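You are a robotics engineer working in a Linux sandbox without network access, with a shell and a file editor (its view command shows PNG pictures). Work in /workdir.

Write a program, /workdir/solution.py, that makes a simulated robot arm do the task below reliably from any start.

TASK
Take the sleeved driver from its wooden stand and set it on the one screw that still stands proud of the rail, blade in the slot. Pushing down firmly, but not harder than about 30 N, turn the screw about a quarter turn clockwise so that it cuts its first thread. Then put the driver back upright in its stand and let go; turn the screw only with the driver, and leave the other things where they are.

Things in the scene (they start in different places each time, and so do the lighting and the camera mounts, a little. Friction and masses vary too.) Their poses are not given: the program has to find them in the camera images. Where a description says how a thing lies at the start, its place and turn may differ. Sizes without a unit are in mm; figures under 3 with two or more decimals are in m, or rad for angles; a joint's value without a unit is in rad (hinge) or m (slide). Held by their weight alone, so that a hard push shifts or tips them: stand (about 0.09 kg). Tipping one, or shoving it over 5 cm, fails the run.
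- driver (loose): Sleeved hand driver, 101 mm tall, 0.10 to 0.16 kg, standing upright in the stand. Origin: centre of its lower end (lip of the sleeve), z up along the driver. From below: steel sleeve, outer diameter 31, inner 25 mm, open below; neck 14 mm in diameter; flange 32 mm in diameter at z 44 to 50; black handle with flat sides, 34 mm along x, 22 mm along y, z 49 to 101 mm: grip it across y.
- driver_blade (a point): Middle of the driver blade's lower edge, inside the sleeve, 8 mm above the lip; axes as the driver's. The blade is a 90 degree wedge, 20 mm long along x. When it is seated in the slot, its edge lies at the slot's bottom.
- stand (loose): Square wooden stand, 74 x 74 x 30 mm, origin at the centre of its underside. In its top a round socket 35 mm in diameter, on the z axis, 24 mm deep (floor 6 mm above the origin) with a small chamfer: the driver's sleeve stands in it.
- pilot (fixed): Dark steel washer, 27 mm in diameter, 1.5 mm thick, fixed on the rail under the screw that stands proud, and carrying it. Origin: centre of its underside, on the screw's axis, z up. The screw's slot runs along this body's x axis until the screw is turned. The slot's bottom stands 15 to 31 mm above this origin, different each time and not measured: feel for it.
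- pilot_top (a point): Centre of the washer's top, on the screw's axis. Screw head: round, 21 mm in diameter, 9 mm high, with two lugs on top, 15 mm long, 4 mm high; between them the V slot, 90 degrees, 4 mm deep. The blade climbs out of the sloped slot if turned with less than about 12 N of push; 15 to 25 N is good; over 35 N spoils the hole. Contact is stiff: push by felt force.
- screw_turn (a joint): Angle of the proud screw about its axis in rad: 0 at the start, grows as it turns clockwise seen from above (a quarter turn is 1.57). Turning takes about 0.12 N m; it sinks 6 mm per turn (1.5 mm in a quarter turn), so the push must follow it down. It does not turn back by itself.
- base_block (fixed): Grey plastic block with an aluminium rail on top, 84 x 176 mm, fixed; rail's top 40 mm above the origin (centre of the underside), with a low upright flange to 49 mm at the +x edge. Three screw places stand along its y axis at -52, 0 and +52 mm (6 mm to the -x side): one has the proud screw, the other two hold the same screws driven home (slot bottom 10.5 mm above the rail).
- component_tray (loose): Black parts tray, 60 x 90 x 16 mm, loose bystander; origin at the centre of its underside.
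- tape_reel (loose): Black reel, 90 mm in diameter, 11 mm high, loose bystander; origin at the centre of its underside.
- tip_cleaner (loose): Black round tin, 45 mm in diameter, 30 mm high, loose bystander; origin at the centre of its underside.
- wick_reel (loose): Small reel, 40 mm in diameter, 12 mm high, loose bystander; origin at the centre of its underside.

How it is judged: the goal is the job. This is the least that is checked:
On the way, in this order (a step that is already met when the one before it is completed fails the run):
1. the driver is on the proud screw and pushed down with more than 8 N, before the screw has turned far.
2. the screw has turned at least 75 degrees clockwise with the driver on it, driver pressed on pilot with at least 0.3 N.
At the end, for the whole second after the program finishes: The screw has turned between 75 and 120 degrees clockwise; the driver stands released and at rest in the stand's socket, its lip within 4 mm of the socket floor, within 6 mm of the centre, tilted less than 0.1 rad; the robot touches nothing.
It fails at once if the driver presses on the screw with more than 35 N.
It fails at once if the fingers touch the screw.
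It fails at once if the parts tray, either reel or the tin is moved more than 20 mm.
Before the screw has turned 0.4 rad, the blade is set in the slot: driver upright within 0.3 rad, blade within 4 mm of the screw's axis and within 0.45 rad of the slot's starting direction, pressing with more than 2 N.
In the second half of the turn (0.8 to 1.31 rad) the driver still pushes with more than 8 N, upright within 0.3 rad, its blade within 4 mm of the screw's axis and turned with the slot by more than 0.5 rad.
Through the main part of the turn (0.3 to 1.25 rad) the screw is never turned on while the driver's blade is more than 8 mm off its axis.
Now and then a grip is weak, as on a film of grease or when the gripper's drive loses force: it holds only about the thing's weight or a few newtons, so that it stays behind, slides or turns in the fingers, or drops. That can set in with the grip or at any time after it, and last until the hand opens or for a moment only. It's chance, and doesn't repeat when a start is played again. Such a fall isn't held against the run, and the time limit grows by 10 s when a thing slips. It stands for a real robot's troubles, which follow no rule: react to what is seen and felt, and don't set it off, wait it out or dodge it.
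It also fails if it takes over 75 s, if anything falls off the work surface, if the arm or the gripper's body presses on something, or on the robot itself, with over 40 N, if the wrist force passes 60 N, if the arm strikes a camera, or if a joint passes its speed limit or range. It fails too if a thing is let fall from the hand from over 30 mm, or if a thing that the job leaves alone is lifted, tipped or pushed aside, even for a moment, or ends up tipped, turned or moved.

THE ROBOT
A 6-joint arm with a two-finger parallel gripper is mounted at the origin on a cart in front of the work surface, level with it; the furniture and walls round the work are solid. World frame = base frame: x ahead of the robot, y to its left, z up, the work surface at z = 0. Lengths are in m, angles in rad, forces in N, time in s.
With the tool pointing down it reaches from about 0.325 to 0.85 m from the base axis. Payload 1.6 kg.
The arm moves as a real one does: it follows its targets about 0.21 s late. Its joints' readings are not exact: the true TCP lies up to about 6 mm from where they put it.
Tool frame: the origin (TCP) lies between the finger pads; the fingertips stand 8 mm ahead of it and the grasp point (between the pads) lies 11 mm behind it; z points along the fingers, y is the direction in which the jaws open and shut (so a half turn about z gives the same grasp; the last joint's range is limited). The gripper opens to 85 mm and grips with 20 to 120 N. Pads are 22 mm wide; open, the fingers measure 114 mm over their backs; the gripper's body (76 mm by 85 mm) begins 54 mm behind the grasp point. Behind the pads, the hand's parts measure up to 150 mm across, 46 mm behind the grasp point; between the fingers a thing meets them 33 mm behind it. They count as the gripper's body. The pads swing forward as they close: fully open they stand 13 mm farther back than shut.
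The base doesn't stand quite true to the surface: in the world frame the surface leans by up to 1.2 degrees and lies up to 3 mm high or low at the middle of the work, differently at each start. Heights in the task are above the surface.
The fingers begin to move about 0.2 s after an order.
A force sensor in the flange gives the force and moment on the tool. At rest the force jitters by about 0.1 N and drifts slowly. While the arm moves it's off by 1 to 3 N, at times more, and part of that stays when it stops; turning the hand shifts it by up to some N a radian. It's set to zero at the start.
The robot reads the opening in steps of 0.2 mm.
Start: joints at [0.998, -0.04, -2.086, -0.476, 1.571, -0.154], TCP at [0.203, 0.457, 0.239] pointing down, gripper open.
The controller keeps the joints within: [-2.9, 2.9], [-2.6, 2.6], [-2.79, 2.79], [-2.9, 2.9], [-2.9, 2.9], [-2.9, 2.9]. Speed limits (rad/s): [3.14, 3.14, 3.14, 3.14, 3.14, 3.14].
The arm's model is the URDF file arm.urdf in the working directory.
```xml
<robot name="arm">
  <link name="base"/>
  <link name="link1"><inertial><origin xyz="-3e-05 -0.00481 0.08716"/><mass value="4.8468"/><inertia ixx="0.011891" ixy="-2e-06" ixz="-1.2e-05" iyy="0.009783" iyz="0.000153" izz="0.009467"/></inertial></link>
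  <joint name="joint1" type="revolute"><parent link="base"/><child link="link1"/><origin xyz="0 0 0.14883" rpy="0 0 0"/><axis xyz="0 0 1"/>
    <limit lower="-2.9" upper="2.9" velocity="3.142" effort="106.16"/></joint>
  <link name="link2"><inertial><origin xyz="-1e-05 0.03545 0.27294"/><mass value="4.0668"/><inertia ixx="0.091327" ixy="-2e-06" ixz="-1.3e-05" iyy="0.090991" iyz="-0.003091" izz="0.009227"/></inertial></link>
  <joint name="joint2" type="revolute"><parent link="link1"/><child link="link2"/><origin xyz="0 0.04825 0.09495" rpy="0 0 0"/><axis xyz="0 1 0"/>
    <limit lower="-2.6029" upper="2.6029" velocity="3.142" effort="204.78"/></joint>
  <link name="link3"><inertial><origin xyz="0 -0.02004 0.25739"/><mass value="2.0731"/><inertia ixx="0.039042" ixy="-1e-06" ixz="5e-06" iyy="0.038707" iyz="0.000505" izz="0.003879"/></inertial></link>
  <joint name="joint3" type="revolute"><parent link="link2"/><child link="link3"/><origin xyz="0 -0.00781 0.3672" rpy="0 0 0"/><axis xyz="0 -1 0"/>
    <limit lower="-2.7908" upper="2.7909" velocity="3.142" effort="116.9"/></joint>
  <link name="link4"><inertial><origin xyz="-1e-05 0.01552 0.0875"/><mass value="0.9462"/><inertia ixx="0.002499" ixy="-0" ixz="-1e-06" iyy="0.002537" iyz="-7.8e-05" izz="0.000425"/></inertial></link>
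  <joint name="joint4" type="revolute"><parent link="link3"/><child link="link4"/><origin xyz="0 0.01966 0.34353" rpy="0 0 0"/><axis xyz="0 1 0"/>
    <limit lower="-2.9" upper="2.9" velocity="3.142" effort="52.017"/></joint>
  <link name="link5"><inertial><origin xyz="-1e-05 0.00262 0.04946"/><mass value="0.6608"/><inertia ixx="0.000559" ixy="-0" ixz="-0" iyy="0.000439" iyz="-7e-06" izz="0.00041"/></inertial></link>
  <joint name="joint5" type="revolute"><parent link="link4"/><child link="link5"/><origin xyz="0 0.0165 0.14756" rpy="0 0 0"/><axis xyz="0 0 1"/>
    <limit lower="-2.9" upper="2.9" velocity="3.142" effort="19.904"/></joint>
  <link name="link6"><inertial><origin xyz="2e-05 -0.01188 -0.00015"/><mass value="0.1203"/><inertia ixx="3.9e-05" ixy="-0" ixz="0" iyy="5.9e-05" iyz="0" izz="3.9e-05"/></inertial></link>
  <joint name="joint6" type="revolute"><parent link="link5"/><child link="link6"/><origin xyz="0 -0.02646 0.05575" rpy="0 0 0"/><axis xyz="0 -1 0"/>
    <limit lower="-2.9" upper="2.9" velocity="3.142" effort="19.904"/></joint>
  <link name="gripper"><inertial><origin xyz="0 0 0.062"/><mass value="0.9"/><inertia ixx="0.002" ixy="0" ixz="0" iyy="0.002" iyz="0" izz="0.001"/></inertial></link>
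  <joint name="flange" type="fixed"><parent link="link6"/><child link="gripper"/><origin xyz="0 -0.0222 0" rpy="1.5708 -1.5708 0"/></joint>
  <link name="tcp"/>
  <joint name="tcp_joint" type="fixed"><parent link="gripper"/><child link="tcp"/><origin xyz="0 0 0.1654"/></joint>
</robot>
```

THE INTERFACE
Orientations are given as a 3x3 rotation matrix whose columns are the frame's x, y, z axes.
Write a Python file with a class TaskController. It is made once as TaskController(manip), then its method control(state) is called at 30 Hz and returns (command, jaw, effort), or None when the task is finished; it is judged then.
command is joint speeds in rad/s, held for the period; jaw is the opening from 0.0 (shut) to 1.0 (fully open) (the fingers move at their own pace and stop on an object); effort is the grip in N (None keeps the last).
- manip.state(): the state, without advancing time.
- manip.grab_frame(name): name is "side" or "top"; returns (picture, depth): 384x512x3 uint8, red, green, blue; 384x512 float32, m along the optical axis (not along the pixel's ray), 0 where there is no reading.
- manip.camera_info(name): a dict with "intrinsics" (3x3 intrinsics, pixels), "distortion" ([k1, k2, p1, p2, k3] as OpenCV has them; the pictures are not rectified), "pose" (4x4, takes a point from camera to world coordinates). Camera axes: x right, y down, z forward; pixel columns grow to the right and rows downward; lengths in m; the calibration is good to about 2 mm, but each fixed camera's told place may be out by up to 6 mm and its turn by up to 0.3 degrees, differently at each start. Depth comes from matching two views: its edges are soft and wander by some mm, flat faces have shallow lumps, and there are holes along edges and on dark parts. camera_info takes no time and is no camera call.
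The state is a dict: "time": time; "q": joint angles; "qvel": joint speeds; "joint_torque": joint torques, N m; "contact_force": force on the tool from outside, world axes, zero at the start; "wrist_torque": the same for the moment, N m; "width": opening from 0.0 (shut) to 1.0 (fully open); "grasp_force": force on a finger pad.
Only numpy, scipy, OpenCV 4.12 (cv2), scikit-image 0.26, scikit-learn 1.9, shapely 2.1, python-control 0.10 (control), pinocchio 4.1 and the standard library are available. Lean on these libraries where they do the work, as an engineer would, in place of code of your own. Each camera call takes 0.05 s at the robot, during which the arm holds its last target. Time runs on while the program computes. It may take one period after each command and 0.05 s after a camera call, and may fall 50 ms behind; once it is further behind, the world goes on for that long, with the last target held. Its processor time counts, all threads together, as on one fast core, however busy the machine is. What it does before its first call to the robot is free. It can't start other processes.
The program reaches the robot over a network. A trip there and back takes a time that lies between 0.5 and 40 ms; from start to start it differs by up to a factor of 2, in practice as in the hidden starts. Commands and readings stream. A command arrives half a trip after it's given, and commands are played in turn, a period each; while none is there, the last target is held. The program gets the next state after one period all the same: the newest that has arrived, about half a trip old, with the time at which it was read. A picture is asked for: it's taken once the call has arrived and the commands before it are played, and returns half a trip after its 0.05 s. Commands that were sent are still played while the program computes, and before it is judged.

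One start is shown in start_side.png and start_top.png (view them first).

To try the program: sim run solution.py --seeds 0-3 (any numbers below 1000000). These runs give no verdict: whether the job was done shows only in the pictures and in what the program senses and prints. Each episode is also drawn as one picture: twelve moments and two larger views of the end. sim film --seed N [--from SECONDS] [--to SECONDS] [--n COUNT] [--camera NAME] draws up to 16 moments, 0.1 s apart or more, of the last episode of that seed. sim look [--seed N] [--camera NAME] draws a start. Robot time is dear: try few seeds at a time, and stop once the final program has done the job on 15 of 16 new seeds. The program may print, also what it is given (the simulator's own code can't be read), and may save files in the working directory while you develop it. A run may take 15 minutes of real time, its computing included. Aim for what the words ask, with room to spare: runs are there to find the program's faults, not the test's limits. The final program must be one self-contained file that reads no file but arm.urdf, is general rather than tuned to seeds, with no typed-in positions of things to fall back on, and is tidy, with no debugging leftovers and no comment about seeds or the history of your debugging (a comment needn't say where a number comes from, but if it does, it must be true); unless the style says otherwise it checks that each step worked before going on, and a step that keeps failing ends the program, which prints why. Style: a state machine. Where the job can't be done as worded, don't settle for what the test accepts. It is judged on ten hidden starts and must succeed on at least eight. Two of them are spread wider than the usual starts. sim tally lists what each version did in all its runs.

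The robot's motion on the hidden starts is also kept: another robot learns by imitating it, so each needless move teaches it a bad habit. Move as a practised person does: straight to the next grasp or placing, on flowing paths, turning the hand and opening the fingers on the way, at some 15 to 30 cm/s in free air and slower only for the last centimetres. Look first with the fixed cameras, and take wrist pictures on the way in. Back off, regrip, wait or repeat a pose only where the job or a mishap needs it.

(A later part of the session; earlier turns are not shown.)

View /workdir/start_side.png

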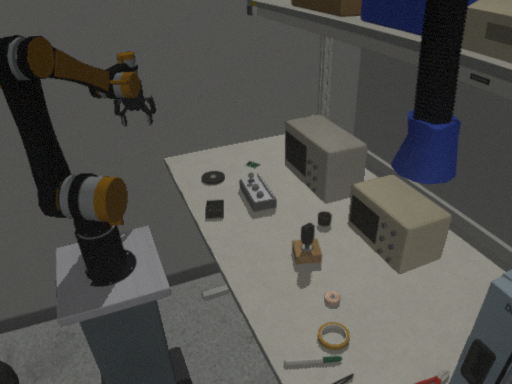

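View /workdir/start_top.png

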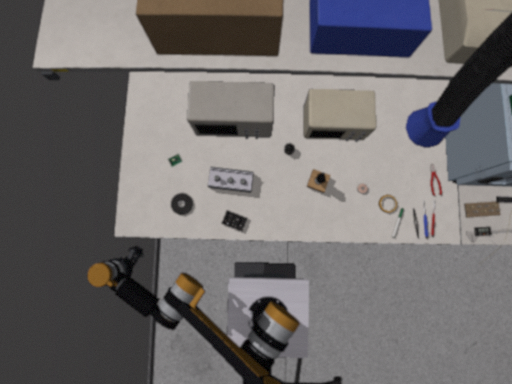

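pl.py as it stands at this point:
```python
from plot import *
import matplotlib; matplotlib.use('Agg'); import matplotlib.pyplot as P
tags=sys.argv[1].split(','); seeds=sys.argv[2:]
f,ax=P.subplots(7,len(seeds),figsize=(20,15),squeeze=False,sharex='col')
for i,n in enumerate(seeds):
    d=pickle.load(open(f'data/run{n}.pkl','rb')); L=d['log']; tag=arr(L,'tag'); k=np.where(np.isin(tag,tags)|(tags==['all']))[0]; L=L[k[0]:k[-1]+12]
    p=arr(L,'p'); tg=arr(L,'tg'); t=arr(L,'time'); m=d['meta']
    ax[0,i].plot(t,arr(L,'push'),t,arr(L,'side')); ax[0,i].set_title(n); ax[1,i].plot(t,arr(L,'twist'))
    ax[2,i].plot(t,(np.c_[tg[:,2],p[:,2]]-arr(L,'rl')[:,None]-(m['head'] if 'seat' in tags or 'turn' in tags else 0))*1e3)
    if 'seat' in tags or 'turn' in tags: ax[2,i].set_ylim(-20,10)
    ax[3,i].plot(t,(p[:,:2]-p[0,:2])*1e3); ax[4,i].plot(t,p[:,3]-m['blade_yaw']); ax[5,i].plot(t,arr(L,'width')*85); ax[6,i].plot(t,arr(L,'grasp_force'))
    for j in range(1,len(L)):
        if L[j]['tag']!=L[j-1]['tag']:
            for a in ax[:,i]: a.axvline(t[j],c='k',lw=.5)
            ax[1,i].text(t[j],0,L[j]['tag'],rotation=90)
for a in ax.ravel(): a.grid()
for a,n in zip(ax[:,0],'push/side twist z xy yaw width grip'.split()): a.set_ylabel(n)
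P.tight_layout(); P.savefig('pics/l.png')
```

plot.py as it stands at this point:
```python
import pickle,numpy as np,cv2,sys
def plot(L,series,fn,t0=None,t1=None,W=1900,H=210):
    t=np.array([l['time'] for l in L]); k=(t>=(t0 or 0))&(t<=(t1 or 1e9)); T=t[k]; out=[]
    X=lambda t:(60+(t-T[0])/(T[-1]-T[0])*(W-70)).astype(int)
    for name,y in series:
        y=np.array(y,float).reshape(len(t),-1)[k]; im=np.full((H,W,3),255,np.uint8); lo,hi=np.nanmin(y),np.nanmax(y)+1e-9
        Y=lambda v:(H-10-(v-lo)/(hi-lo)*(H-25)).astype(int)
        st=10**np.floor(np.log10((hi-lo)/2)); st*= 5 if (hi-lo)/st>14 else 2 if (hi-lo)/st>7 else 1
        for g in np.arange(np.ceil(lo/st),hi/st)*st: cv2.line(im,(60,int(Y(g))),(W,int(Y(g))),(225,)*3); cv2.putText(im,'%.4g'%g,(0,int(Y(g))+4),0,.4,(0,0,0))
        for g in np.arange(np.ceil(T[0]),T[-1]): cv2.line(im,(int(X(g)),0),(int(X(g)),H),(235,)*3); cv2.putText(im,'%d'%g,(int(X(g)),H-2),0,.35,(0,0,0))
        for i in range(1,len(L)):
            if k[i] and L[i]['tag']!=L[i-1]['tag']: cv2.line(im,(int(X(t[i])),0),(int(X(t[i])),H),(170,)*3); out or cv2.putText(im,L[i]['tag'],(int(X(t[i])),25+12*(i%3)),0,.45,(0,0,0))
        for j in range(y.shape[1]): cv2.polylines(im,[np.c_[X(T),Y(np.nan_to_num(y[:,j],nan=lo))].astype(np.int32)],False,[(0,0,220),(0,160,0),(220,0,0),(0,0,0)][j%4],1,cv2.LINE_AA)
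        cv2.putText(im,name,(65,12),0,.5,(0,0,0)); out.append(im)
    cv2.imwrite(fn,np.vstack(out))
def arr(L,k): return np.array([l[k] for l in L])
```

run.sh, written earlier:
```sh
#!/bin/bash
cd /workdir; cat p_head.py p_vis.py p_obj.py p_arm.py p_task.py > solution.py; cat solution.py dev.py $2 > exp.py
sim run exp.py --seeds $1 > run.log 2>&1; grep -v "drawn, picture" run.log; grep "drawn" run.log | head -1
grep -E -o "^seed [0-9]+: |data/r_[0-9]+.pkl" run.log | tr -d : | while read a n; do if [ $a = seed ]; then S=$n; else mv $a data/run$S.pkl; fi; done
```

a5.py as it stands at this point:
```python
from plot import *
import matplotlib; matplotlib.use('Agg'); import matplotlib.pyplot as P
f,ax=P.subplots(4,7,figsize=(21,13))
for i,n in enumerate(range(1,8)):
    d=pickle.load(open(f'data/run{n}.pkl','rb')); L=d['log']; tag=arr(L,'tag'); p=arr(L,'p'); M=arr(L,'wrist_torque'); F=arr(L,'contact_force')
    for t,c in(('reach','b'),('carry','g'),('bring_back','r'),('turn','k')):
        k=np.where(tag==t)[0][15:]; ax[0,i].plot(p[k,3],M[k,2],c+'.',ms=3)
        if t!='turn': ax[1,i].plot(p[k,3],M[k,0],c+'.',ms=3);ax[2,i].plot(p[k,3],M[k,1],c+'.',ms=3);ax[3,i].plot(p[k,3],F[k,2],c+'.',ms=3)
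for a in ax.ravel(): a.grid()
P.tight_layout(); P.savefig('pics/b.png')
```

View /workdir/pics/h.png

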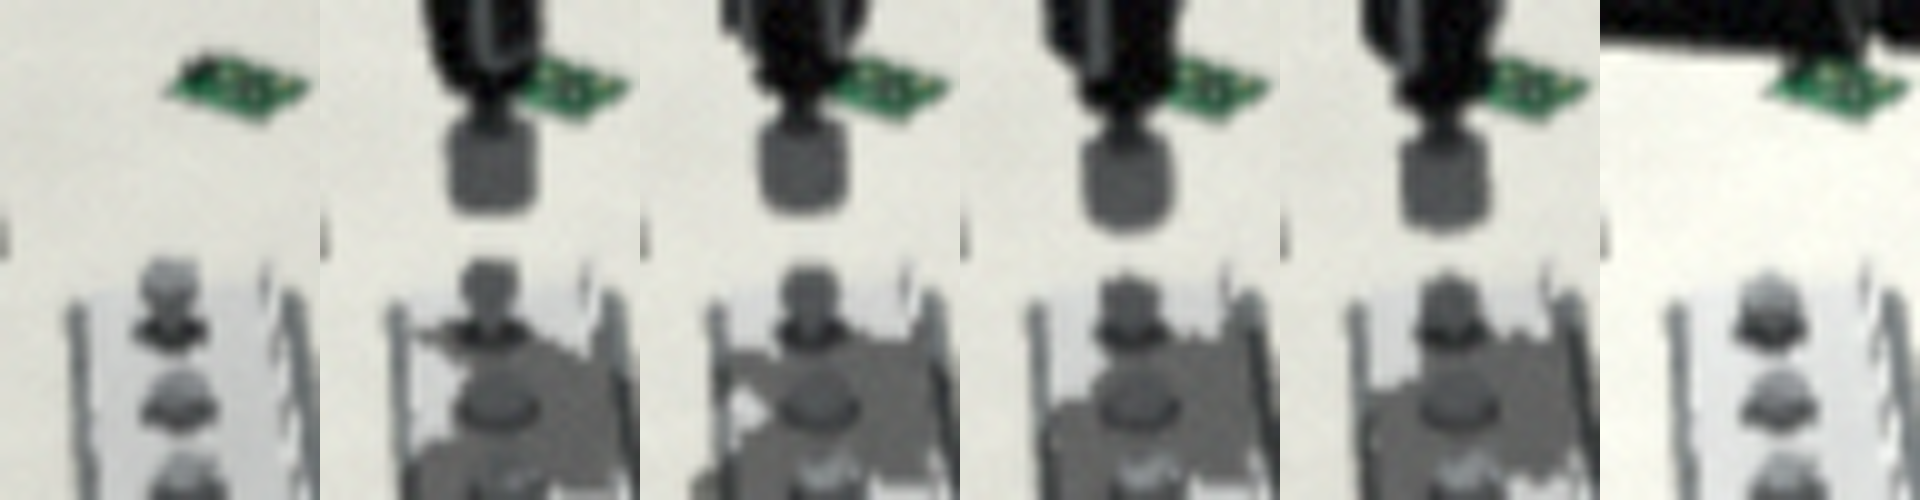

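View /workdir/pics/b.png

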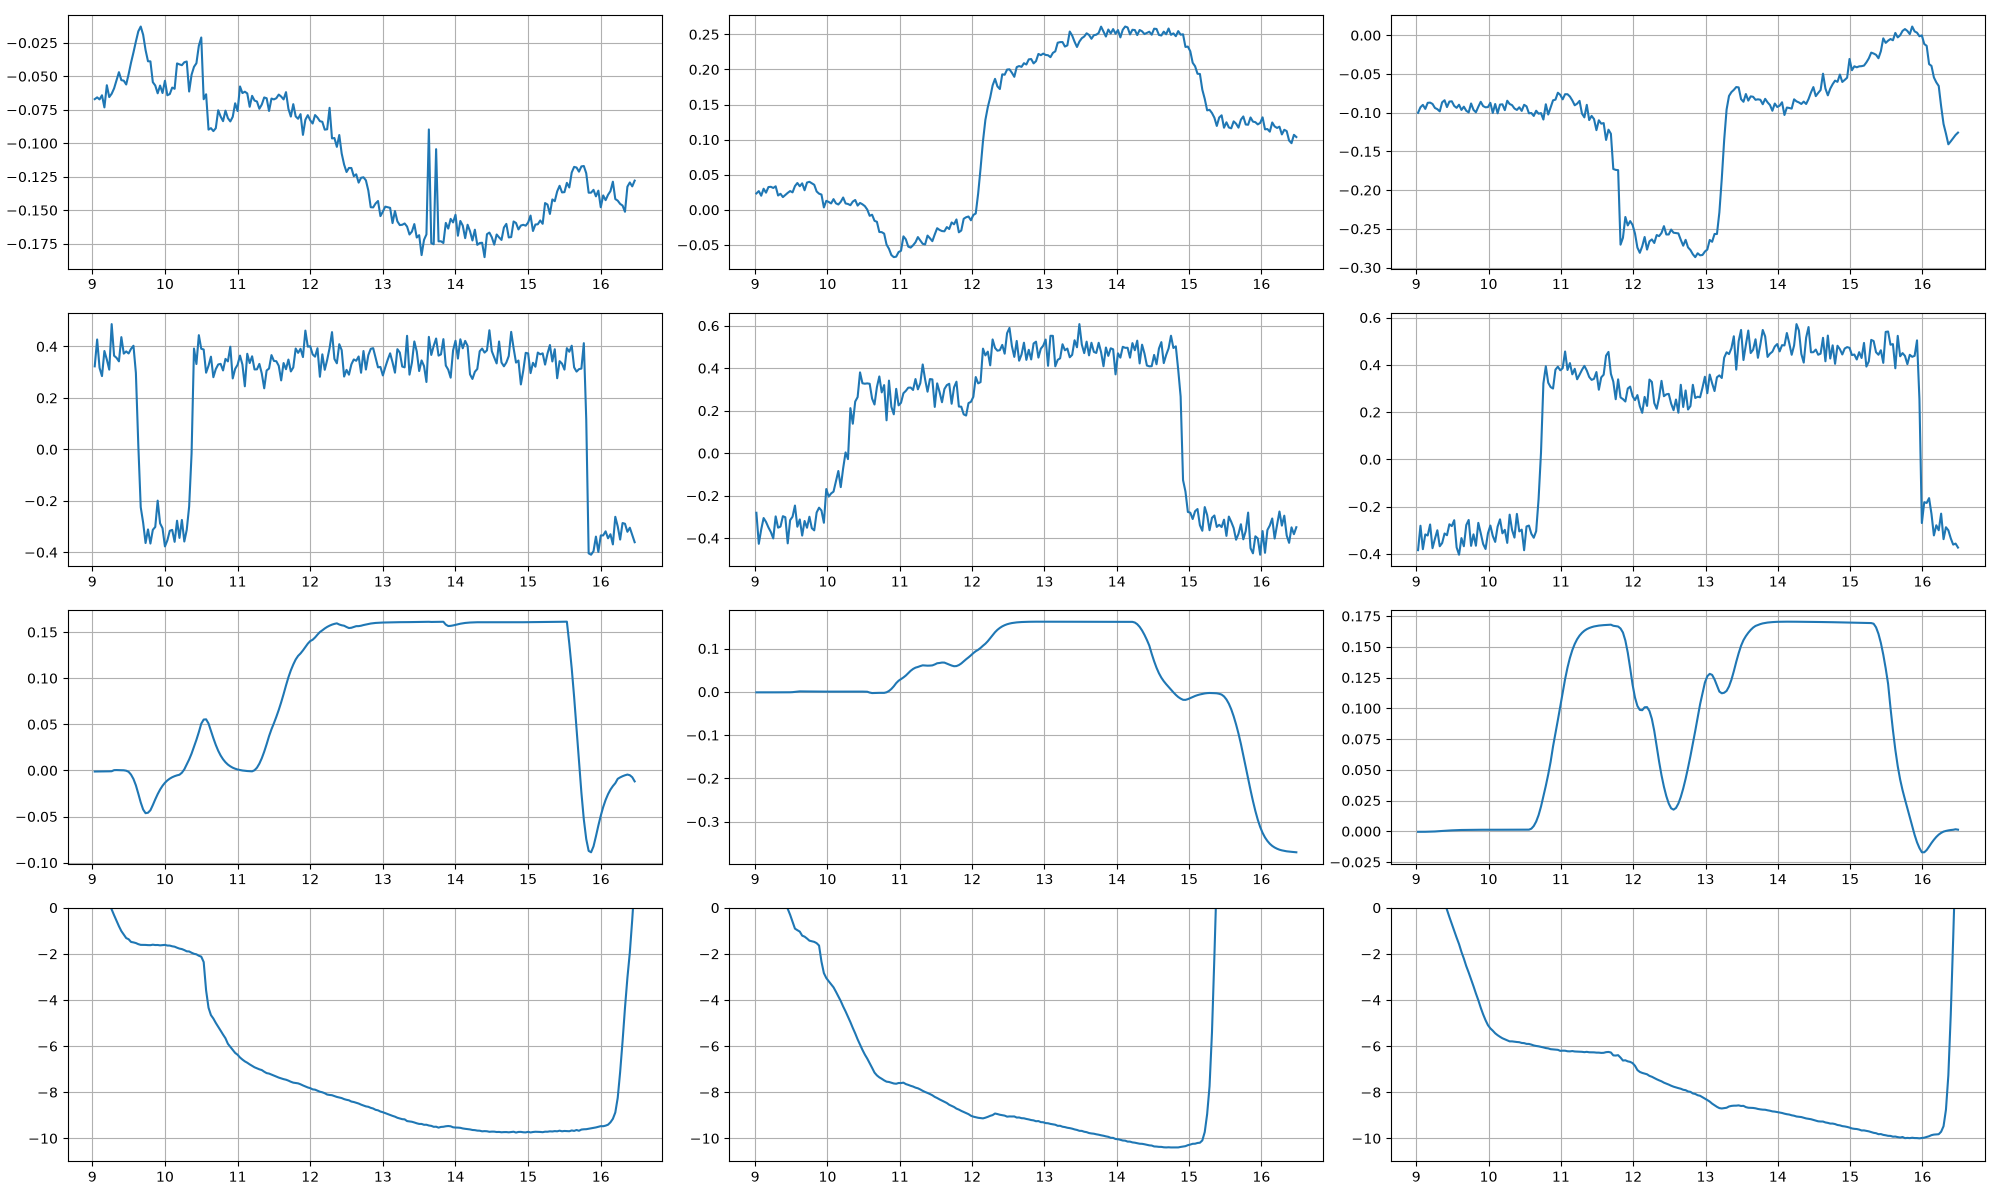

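```bash
cd /workdir; cat > x1.py <<'E'
def _turn(s):
    def hold(name,T,push,side,rate=0.):
        s.name=name
        for _ in range(int(T*30)):
            s.comply(push,.006); s.arm.target[1]-=.55e-3*side*DT; s.arm.target[3]-=rate*DT; yield
    yield from hold('turn',2.5,12,0)
    yield from hold('p7',1.,7,0)
    for _ in range(10): s.arm.target[1]+=.0001; s.comply(7,.006); yield
    yield from hold('p19',2.,19,0)
    yield from hold('p19wall',3.,19,4)
    yield from hold('p7wall',2.,7,4)
    yield from hold('p7wallrot',2.,7,4,.25)
    yield from hold('p19wallrot',2.,19,4,.25)
    s.name='turn'; yield
    yield from s.ease_off()
    return None
_turn.__name__='turn'; TaskController.turn=_turn
E
./run.sh 0 x1.py | cut -c1-200; python3 pl.py seat,turn 0
```

View /workdir/pics/l.png

```text
seed 0: ran (26.22 s, 0.24 s of it while the program computed)
  peaks (forces smoothed over 0.04 s; joint_speed as a share of its limit): {'wrist_N': 19.69, 'joint_speed': 0.26}
  printed:
      7.6 held [2.89 1.14 0.25]
      9.8 seat depth -1.75 yaw -0.0
    data/r_85649.pkl look@0.0 reach@0.6 grip@4.2 carry@4.7 aim@7.6 seat@8.2 turn@9.8 p7@12.2 p19@13.6 p19wall@15.6 p7wall@18.6 p7wallrot@20.6 p19wallrot@22.6 turn@24.6
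      turn: push max 17.7, side max 5.5, twist med 0.002
      held: width 21.0..21.0 force 88..91
1 run
seed 0 drawn, picture: /workdir/pics/film_46_0.png
```

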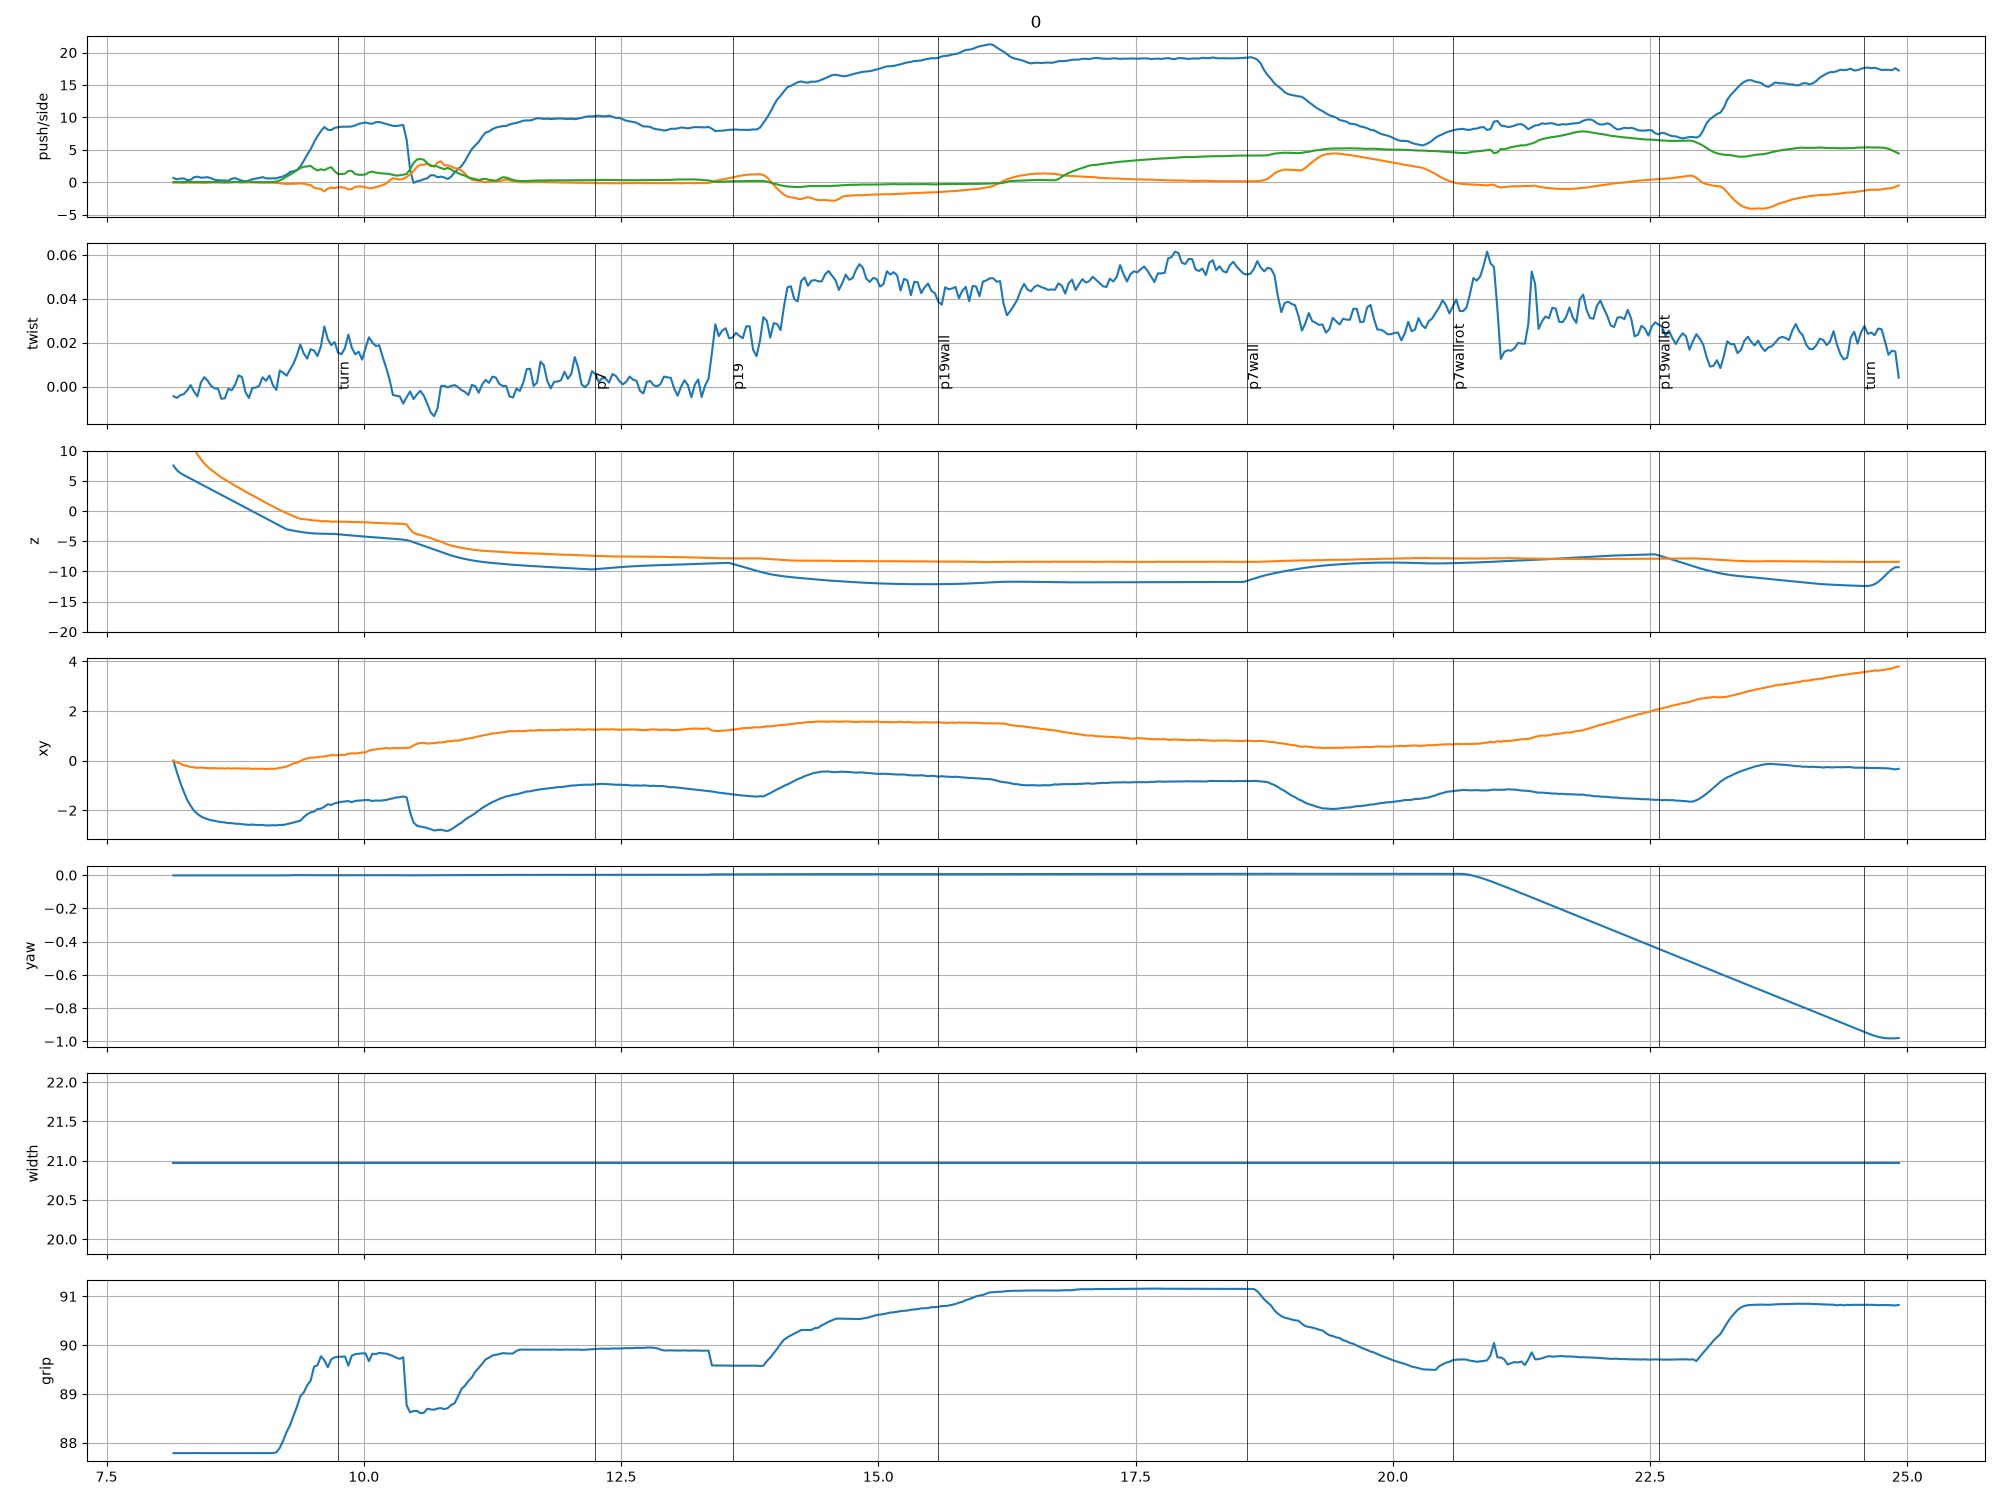

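```bash
cd /workdir; cat > a7.py <<'E'
from plot import *
import matplotlib; matplotlib.use('Agg'); import matplotlib.pyplot as P
S=(0,9,1,2,3,4,5,6,7,17,18)
f,ax=P.subplots(4,len(S),figsize=(22,11))
for i,n in enumerate(S):
    d=pickle.load(open(f'data/run{n}.pkl','rb')); L=d['log']; tag=arr(L,'tag'); a=np.where(tag=='seat')[0][0]; F=arr(L,'contact_force'); M=arr(L,'wrist_torque'); push=arr(L,'push')
    c=a+np.argmax(push[a:]>2); F=F-F[c-14:c-6].mean(0); M=M-M[c-14:c-6].mean(0); k=slice(c-5,c+36); t=arr(L,'time')[k]
    side=np.c_[-M[:,1],M[:,0]]
    if np.abs(F[k,:2]).max()>3: print(n,'L',(side[k]*F[k,:2]).sum()/(F[k,:2]**2).sum())
    ax[0,i].plot(t,F[k]); ax[0,i].plot(t,side[k]/.24,':'); ax[0,i].set_title(n); ax[1,i].plot(t,((side-.24*F[:,:2])/np.maximum(F[:,2:],3))[k]*1e3); ax[1,i].set_ylim(-30,30)
    ax[2,i].plot(t,(arr(L,'p')[k,2]-arr(L,'rl')[k]-d['meta']['head'])*1e3); ax[2,i].set_ylim(-10,2); ax[3,i].plot(t,M[k,2]); ax[3,i].set_ylim(-.07,.07)
for a in ax.ravel(): a.grid()
P.tight_layout(); P.savefig('pics/b.png')
E
python3 a7.py
```

View /workdir/pics/b.png

```text
0 L 0.25558030012070465
9 L 0.2519684641614666
1 L 0.23632240369280522
2 L 0.2625099228378158
3 L 0.18581524805091745
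4 L 0.22200599035825072
6 L 0.2526811102290469
18 L 0.22837807521218645
```

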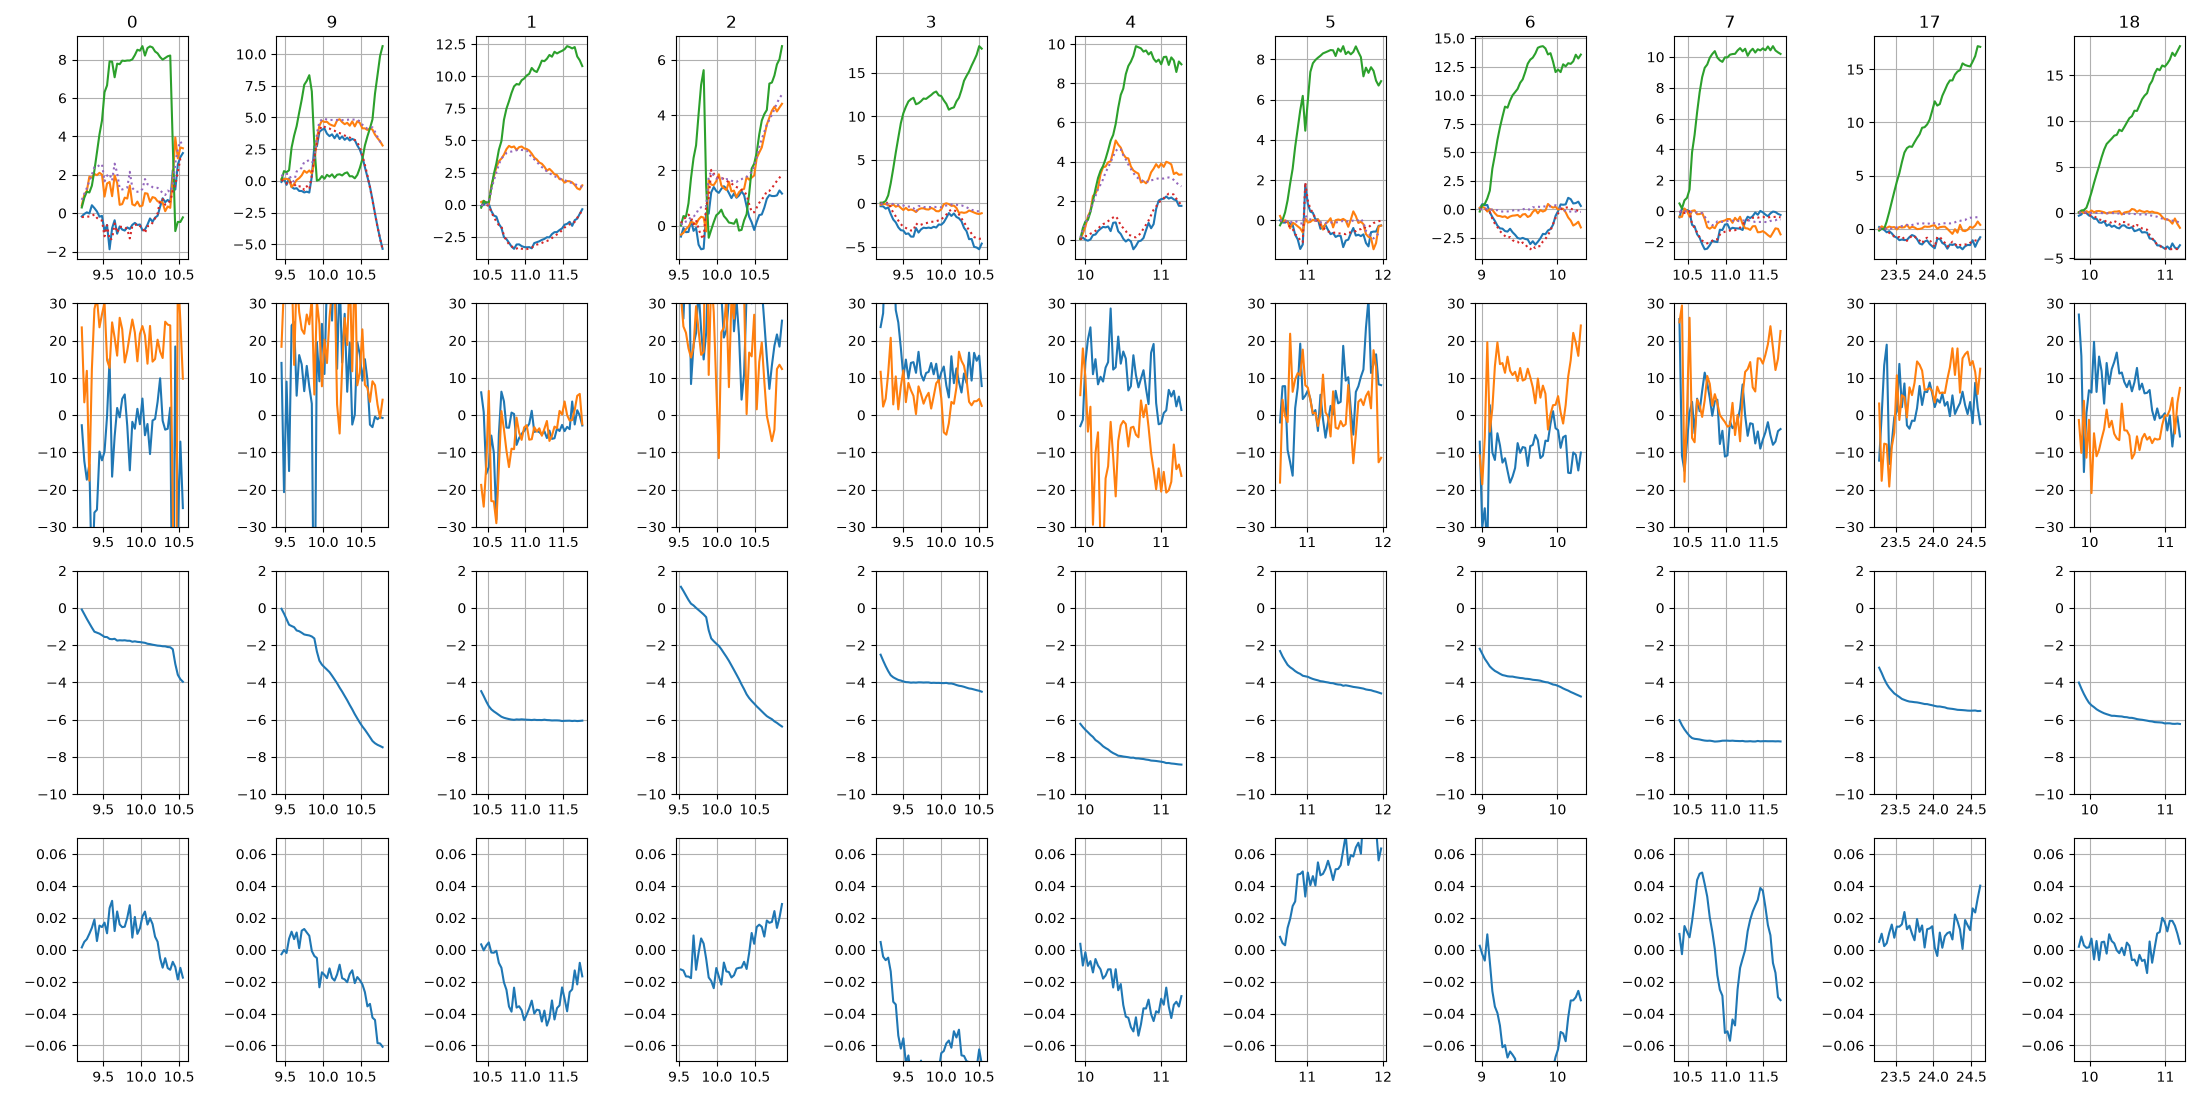

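```bash
cd /workdir; cat > ev.py <<'E'
import pickle,glob,re,sys
from plot import arr
exec(open('p_head.py').read()+open('p_vis.py').read()+open('p_obj.py').read())
np.set_printoptions(precision=1,suppress=True,linewidth=170)
def views(d):
    class M_: camera_info=lambda s,n: d['info'][n]
    V={}
    for n in('top','side'):
        v=V[n]=View(M_(),n); p=[p for p in d['pics'] if p[0]==n][0]; v.image=p[3].astype(np.float32); v.depth=p[4]; v.update_points(); v.level()
    return V['top'],V['side']
rows=[]
for fn in sorted(glob.glob('data/run*.pkl'),key=lambda f:int(re.findall(r'\d+',f)[0])):
    d=pickle.load(open(fn,'rb')); L=d['log']; tag=arr(L,'tag'); p=arr(L,'p'); m=d['meta']; sd=int(re.findall(r'\d+',fn)[0])
    aims=[q for q in d['pics'] if q[1]=='aim']
    if len(aims)!=1 or 'turn' not in tag or arr(L,'grasp_force')[np.isin(tag,['carry','turn'])].min()<50 or sd in(0,): continue
    k=np.where(tag=='turn')[0]; k=k[(p[k,3]<p[k[-1],3]+1.35)&(p[k,3]>p[k[-1],3]+.05)] if sd not in(1,) else k[(p[k,3]<p[k[0],3]-.3)&(p[k,3]>p[k[0],3]-1.6)]
    y=p[k,3]; c,s=np.cos(y),np.sin(y); o=y*0
    A=np.r_[np.c_[o+1,o,-c],np.c_[o,o+1,-s]]; w=np.linalg.lstsq(A,np.r_[p[k,0],p[k,1]],rcond=None)[0]
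    g=np.where(tag=='carry')[0][0]; tcp=p[g,2]-.006
    y0=p[np.where(tag=='turn')[0][-1],3]+1.62 if sd!=1 else p[np.where(tag=='turn')[0][0],3]
    htrue=np.median(p[k,2]+.955e-3*(y0-y))-tcp+.008
    top,side=views(d); a,b,hy=locate_driver(top,side); A_,B,h,by=locate_screw(top,side,b-a)
    t85=np.percentile(points_near(top,A_,.014,.03,.09)[:,2],85); tm=np.median(points_near(top,A_,.007,.03,.09)[:,2]); ring=points_near(top,A_,.03,.03,.09); ring=np.median(ring[np.hypot(*(ring[:,:2]-A_).T)>.02,2])
    bg=side.image; side.image=aims[0][3].astype(np.float32); side.depth=aims[0][4]; side.update_points()
    pa=p[np.where(tag=='aim')[0][0]]; lip=np.r_[pa[:2]+(B-A_)/2,pa[2]-tcp]; sh=sight_held(side,bg,lip,pa[3]); both=locate_held(side,bg,lip,pa[3]); byh=on_sight_line(side,sh,lip[2])
    u=(B-side.pose[:2,3]); u/=np.linalg.norm(u); R=np.array([u,[-u[1],u[0]]])
    need=w[:2]-w[2]*np.array([np.cos(pa[3]),np.sin(pa[3])])-pa[:2]
    r=np.r_[sd,R@(need-(B-byh[:2]))*1e3,R@(need-(B-both[:2]))*1e3,R@((B-A_)-(b-a))*1e3,(both[2]-lip[2])*2e3,w[2]*1e3,htrue*1e3,np.array([h,t85,tm,tm-ring+.04])*1e3-htrue*1e3]
    rows.append(r); print(r)
R=np.array(rows); print('seed | errH r,l | errBoth r,l | diff r,l | dz | e | htrue | fit t85 tmed tmed-ring'); print(R.mean(0)); print(R.std(0)); np.save('data/ev.npy',R)
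E
OMP_NUM_THREADS=1 python3 ev.py
```

```text
[ 1.   1.4 -0.6  1.5 -0.6  3.6  1.3 -0.1  3.9 58.2 -2.1 -0.   0.3  1.1]
[ 2.   5.3 -0.8  3.5 -0.8 -2.   0.2  2.4 -1.1 65.8  0.9  0.   0.   1.1]
[ 3.  -0.9 -0.1  1.1 -0.1  2.6 -1.4 -2.3 -0.9 67.3 -3.6 -1.6 -0.5 -0.6]
[ 4.   1.9 -1.2  1.1 -1.2  1.6  3.5  0.9  5.8 70.1  0.4 -3.4 -2.1 -1.5]
[ 5.   0.3 -0.8 -0.8 -0.8  3.3  2.6  1.2  5.8 63.  -1.6 -2.8 -2.5 -1. ]
[ 6.   2.6 -0.8  1.5 -0.8  1.7 -0.9  1.2 -3.  59.1 -2.8  0.1  0.7  0.7]
[ 7.  -0.1 -1.2 -0.4 -1.2  3.   2.2  0.3  1.3 65.8 -1.1 -0.8 -0.3 -0.3]
[ 9.   3.6 -0.   4.2 -0.  -1.   1.8 -0.7  1.6 66.   0.9 -3.6 -3.5 -2.3]
[18.   2.7 -0.3  0.4 -0.3  1.3  1.9  2.7  0.6 65.2  0.4 -4.1 -4.7 -4. ]
seed | errH r,l | errBoth r,l | diff r,l | dz | e | htrue | fit t85 tmed tmed-ring
[ 6.1  1.9 -0.6  1.3 -0.6  1.6  1.2  0.6  1.6 64.5 -0.9 -1.8 -1.4 -0.8]
[4.8 1.8 0.4 1.5 0.4 1.8 1.6 1.5 2.9 3.6 1.6 1.6 1.8 1.6]
```

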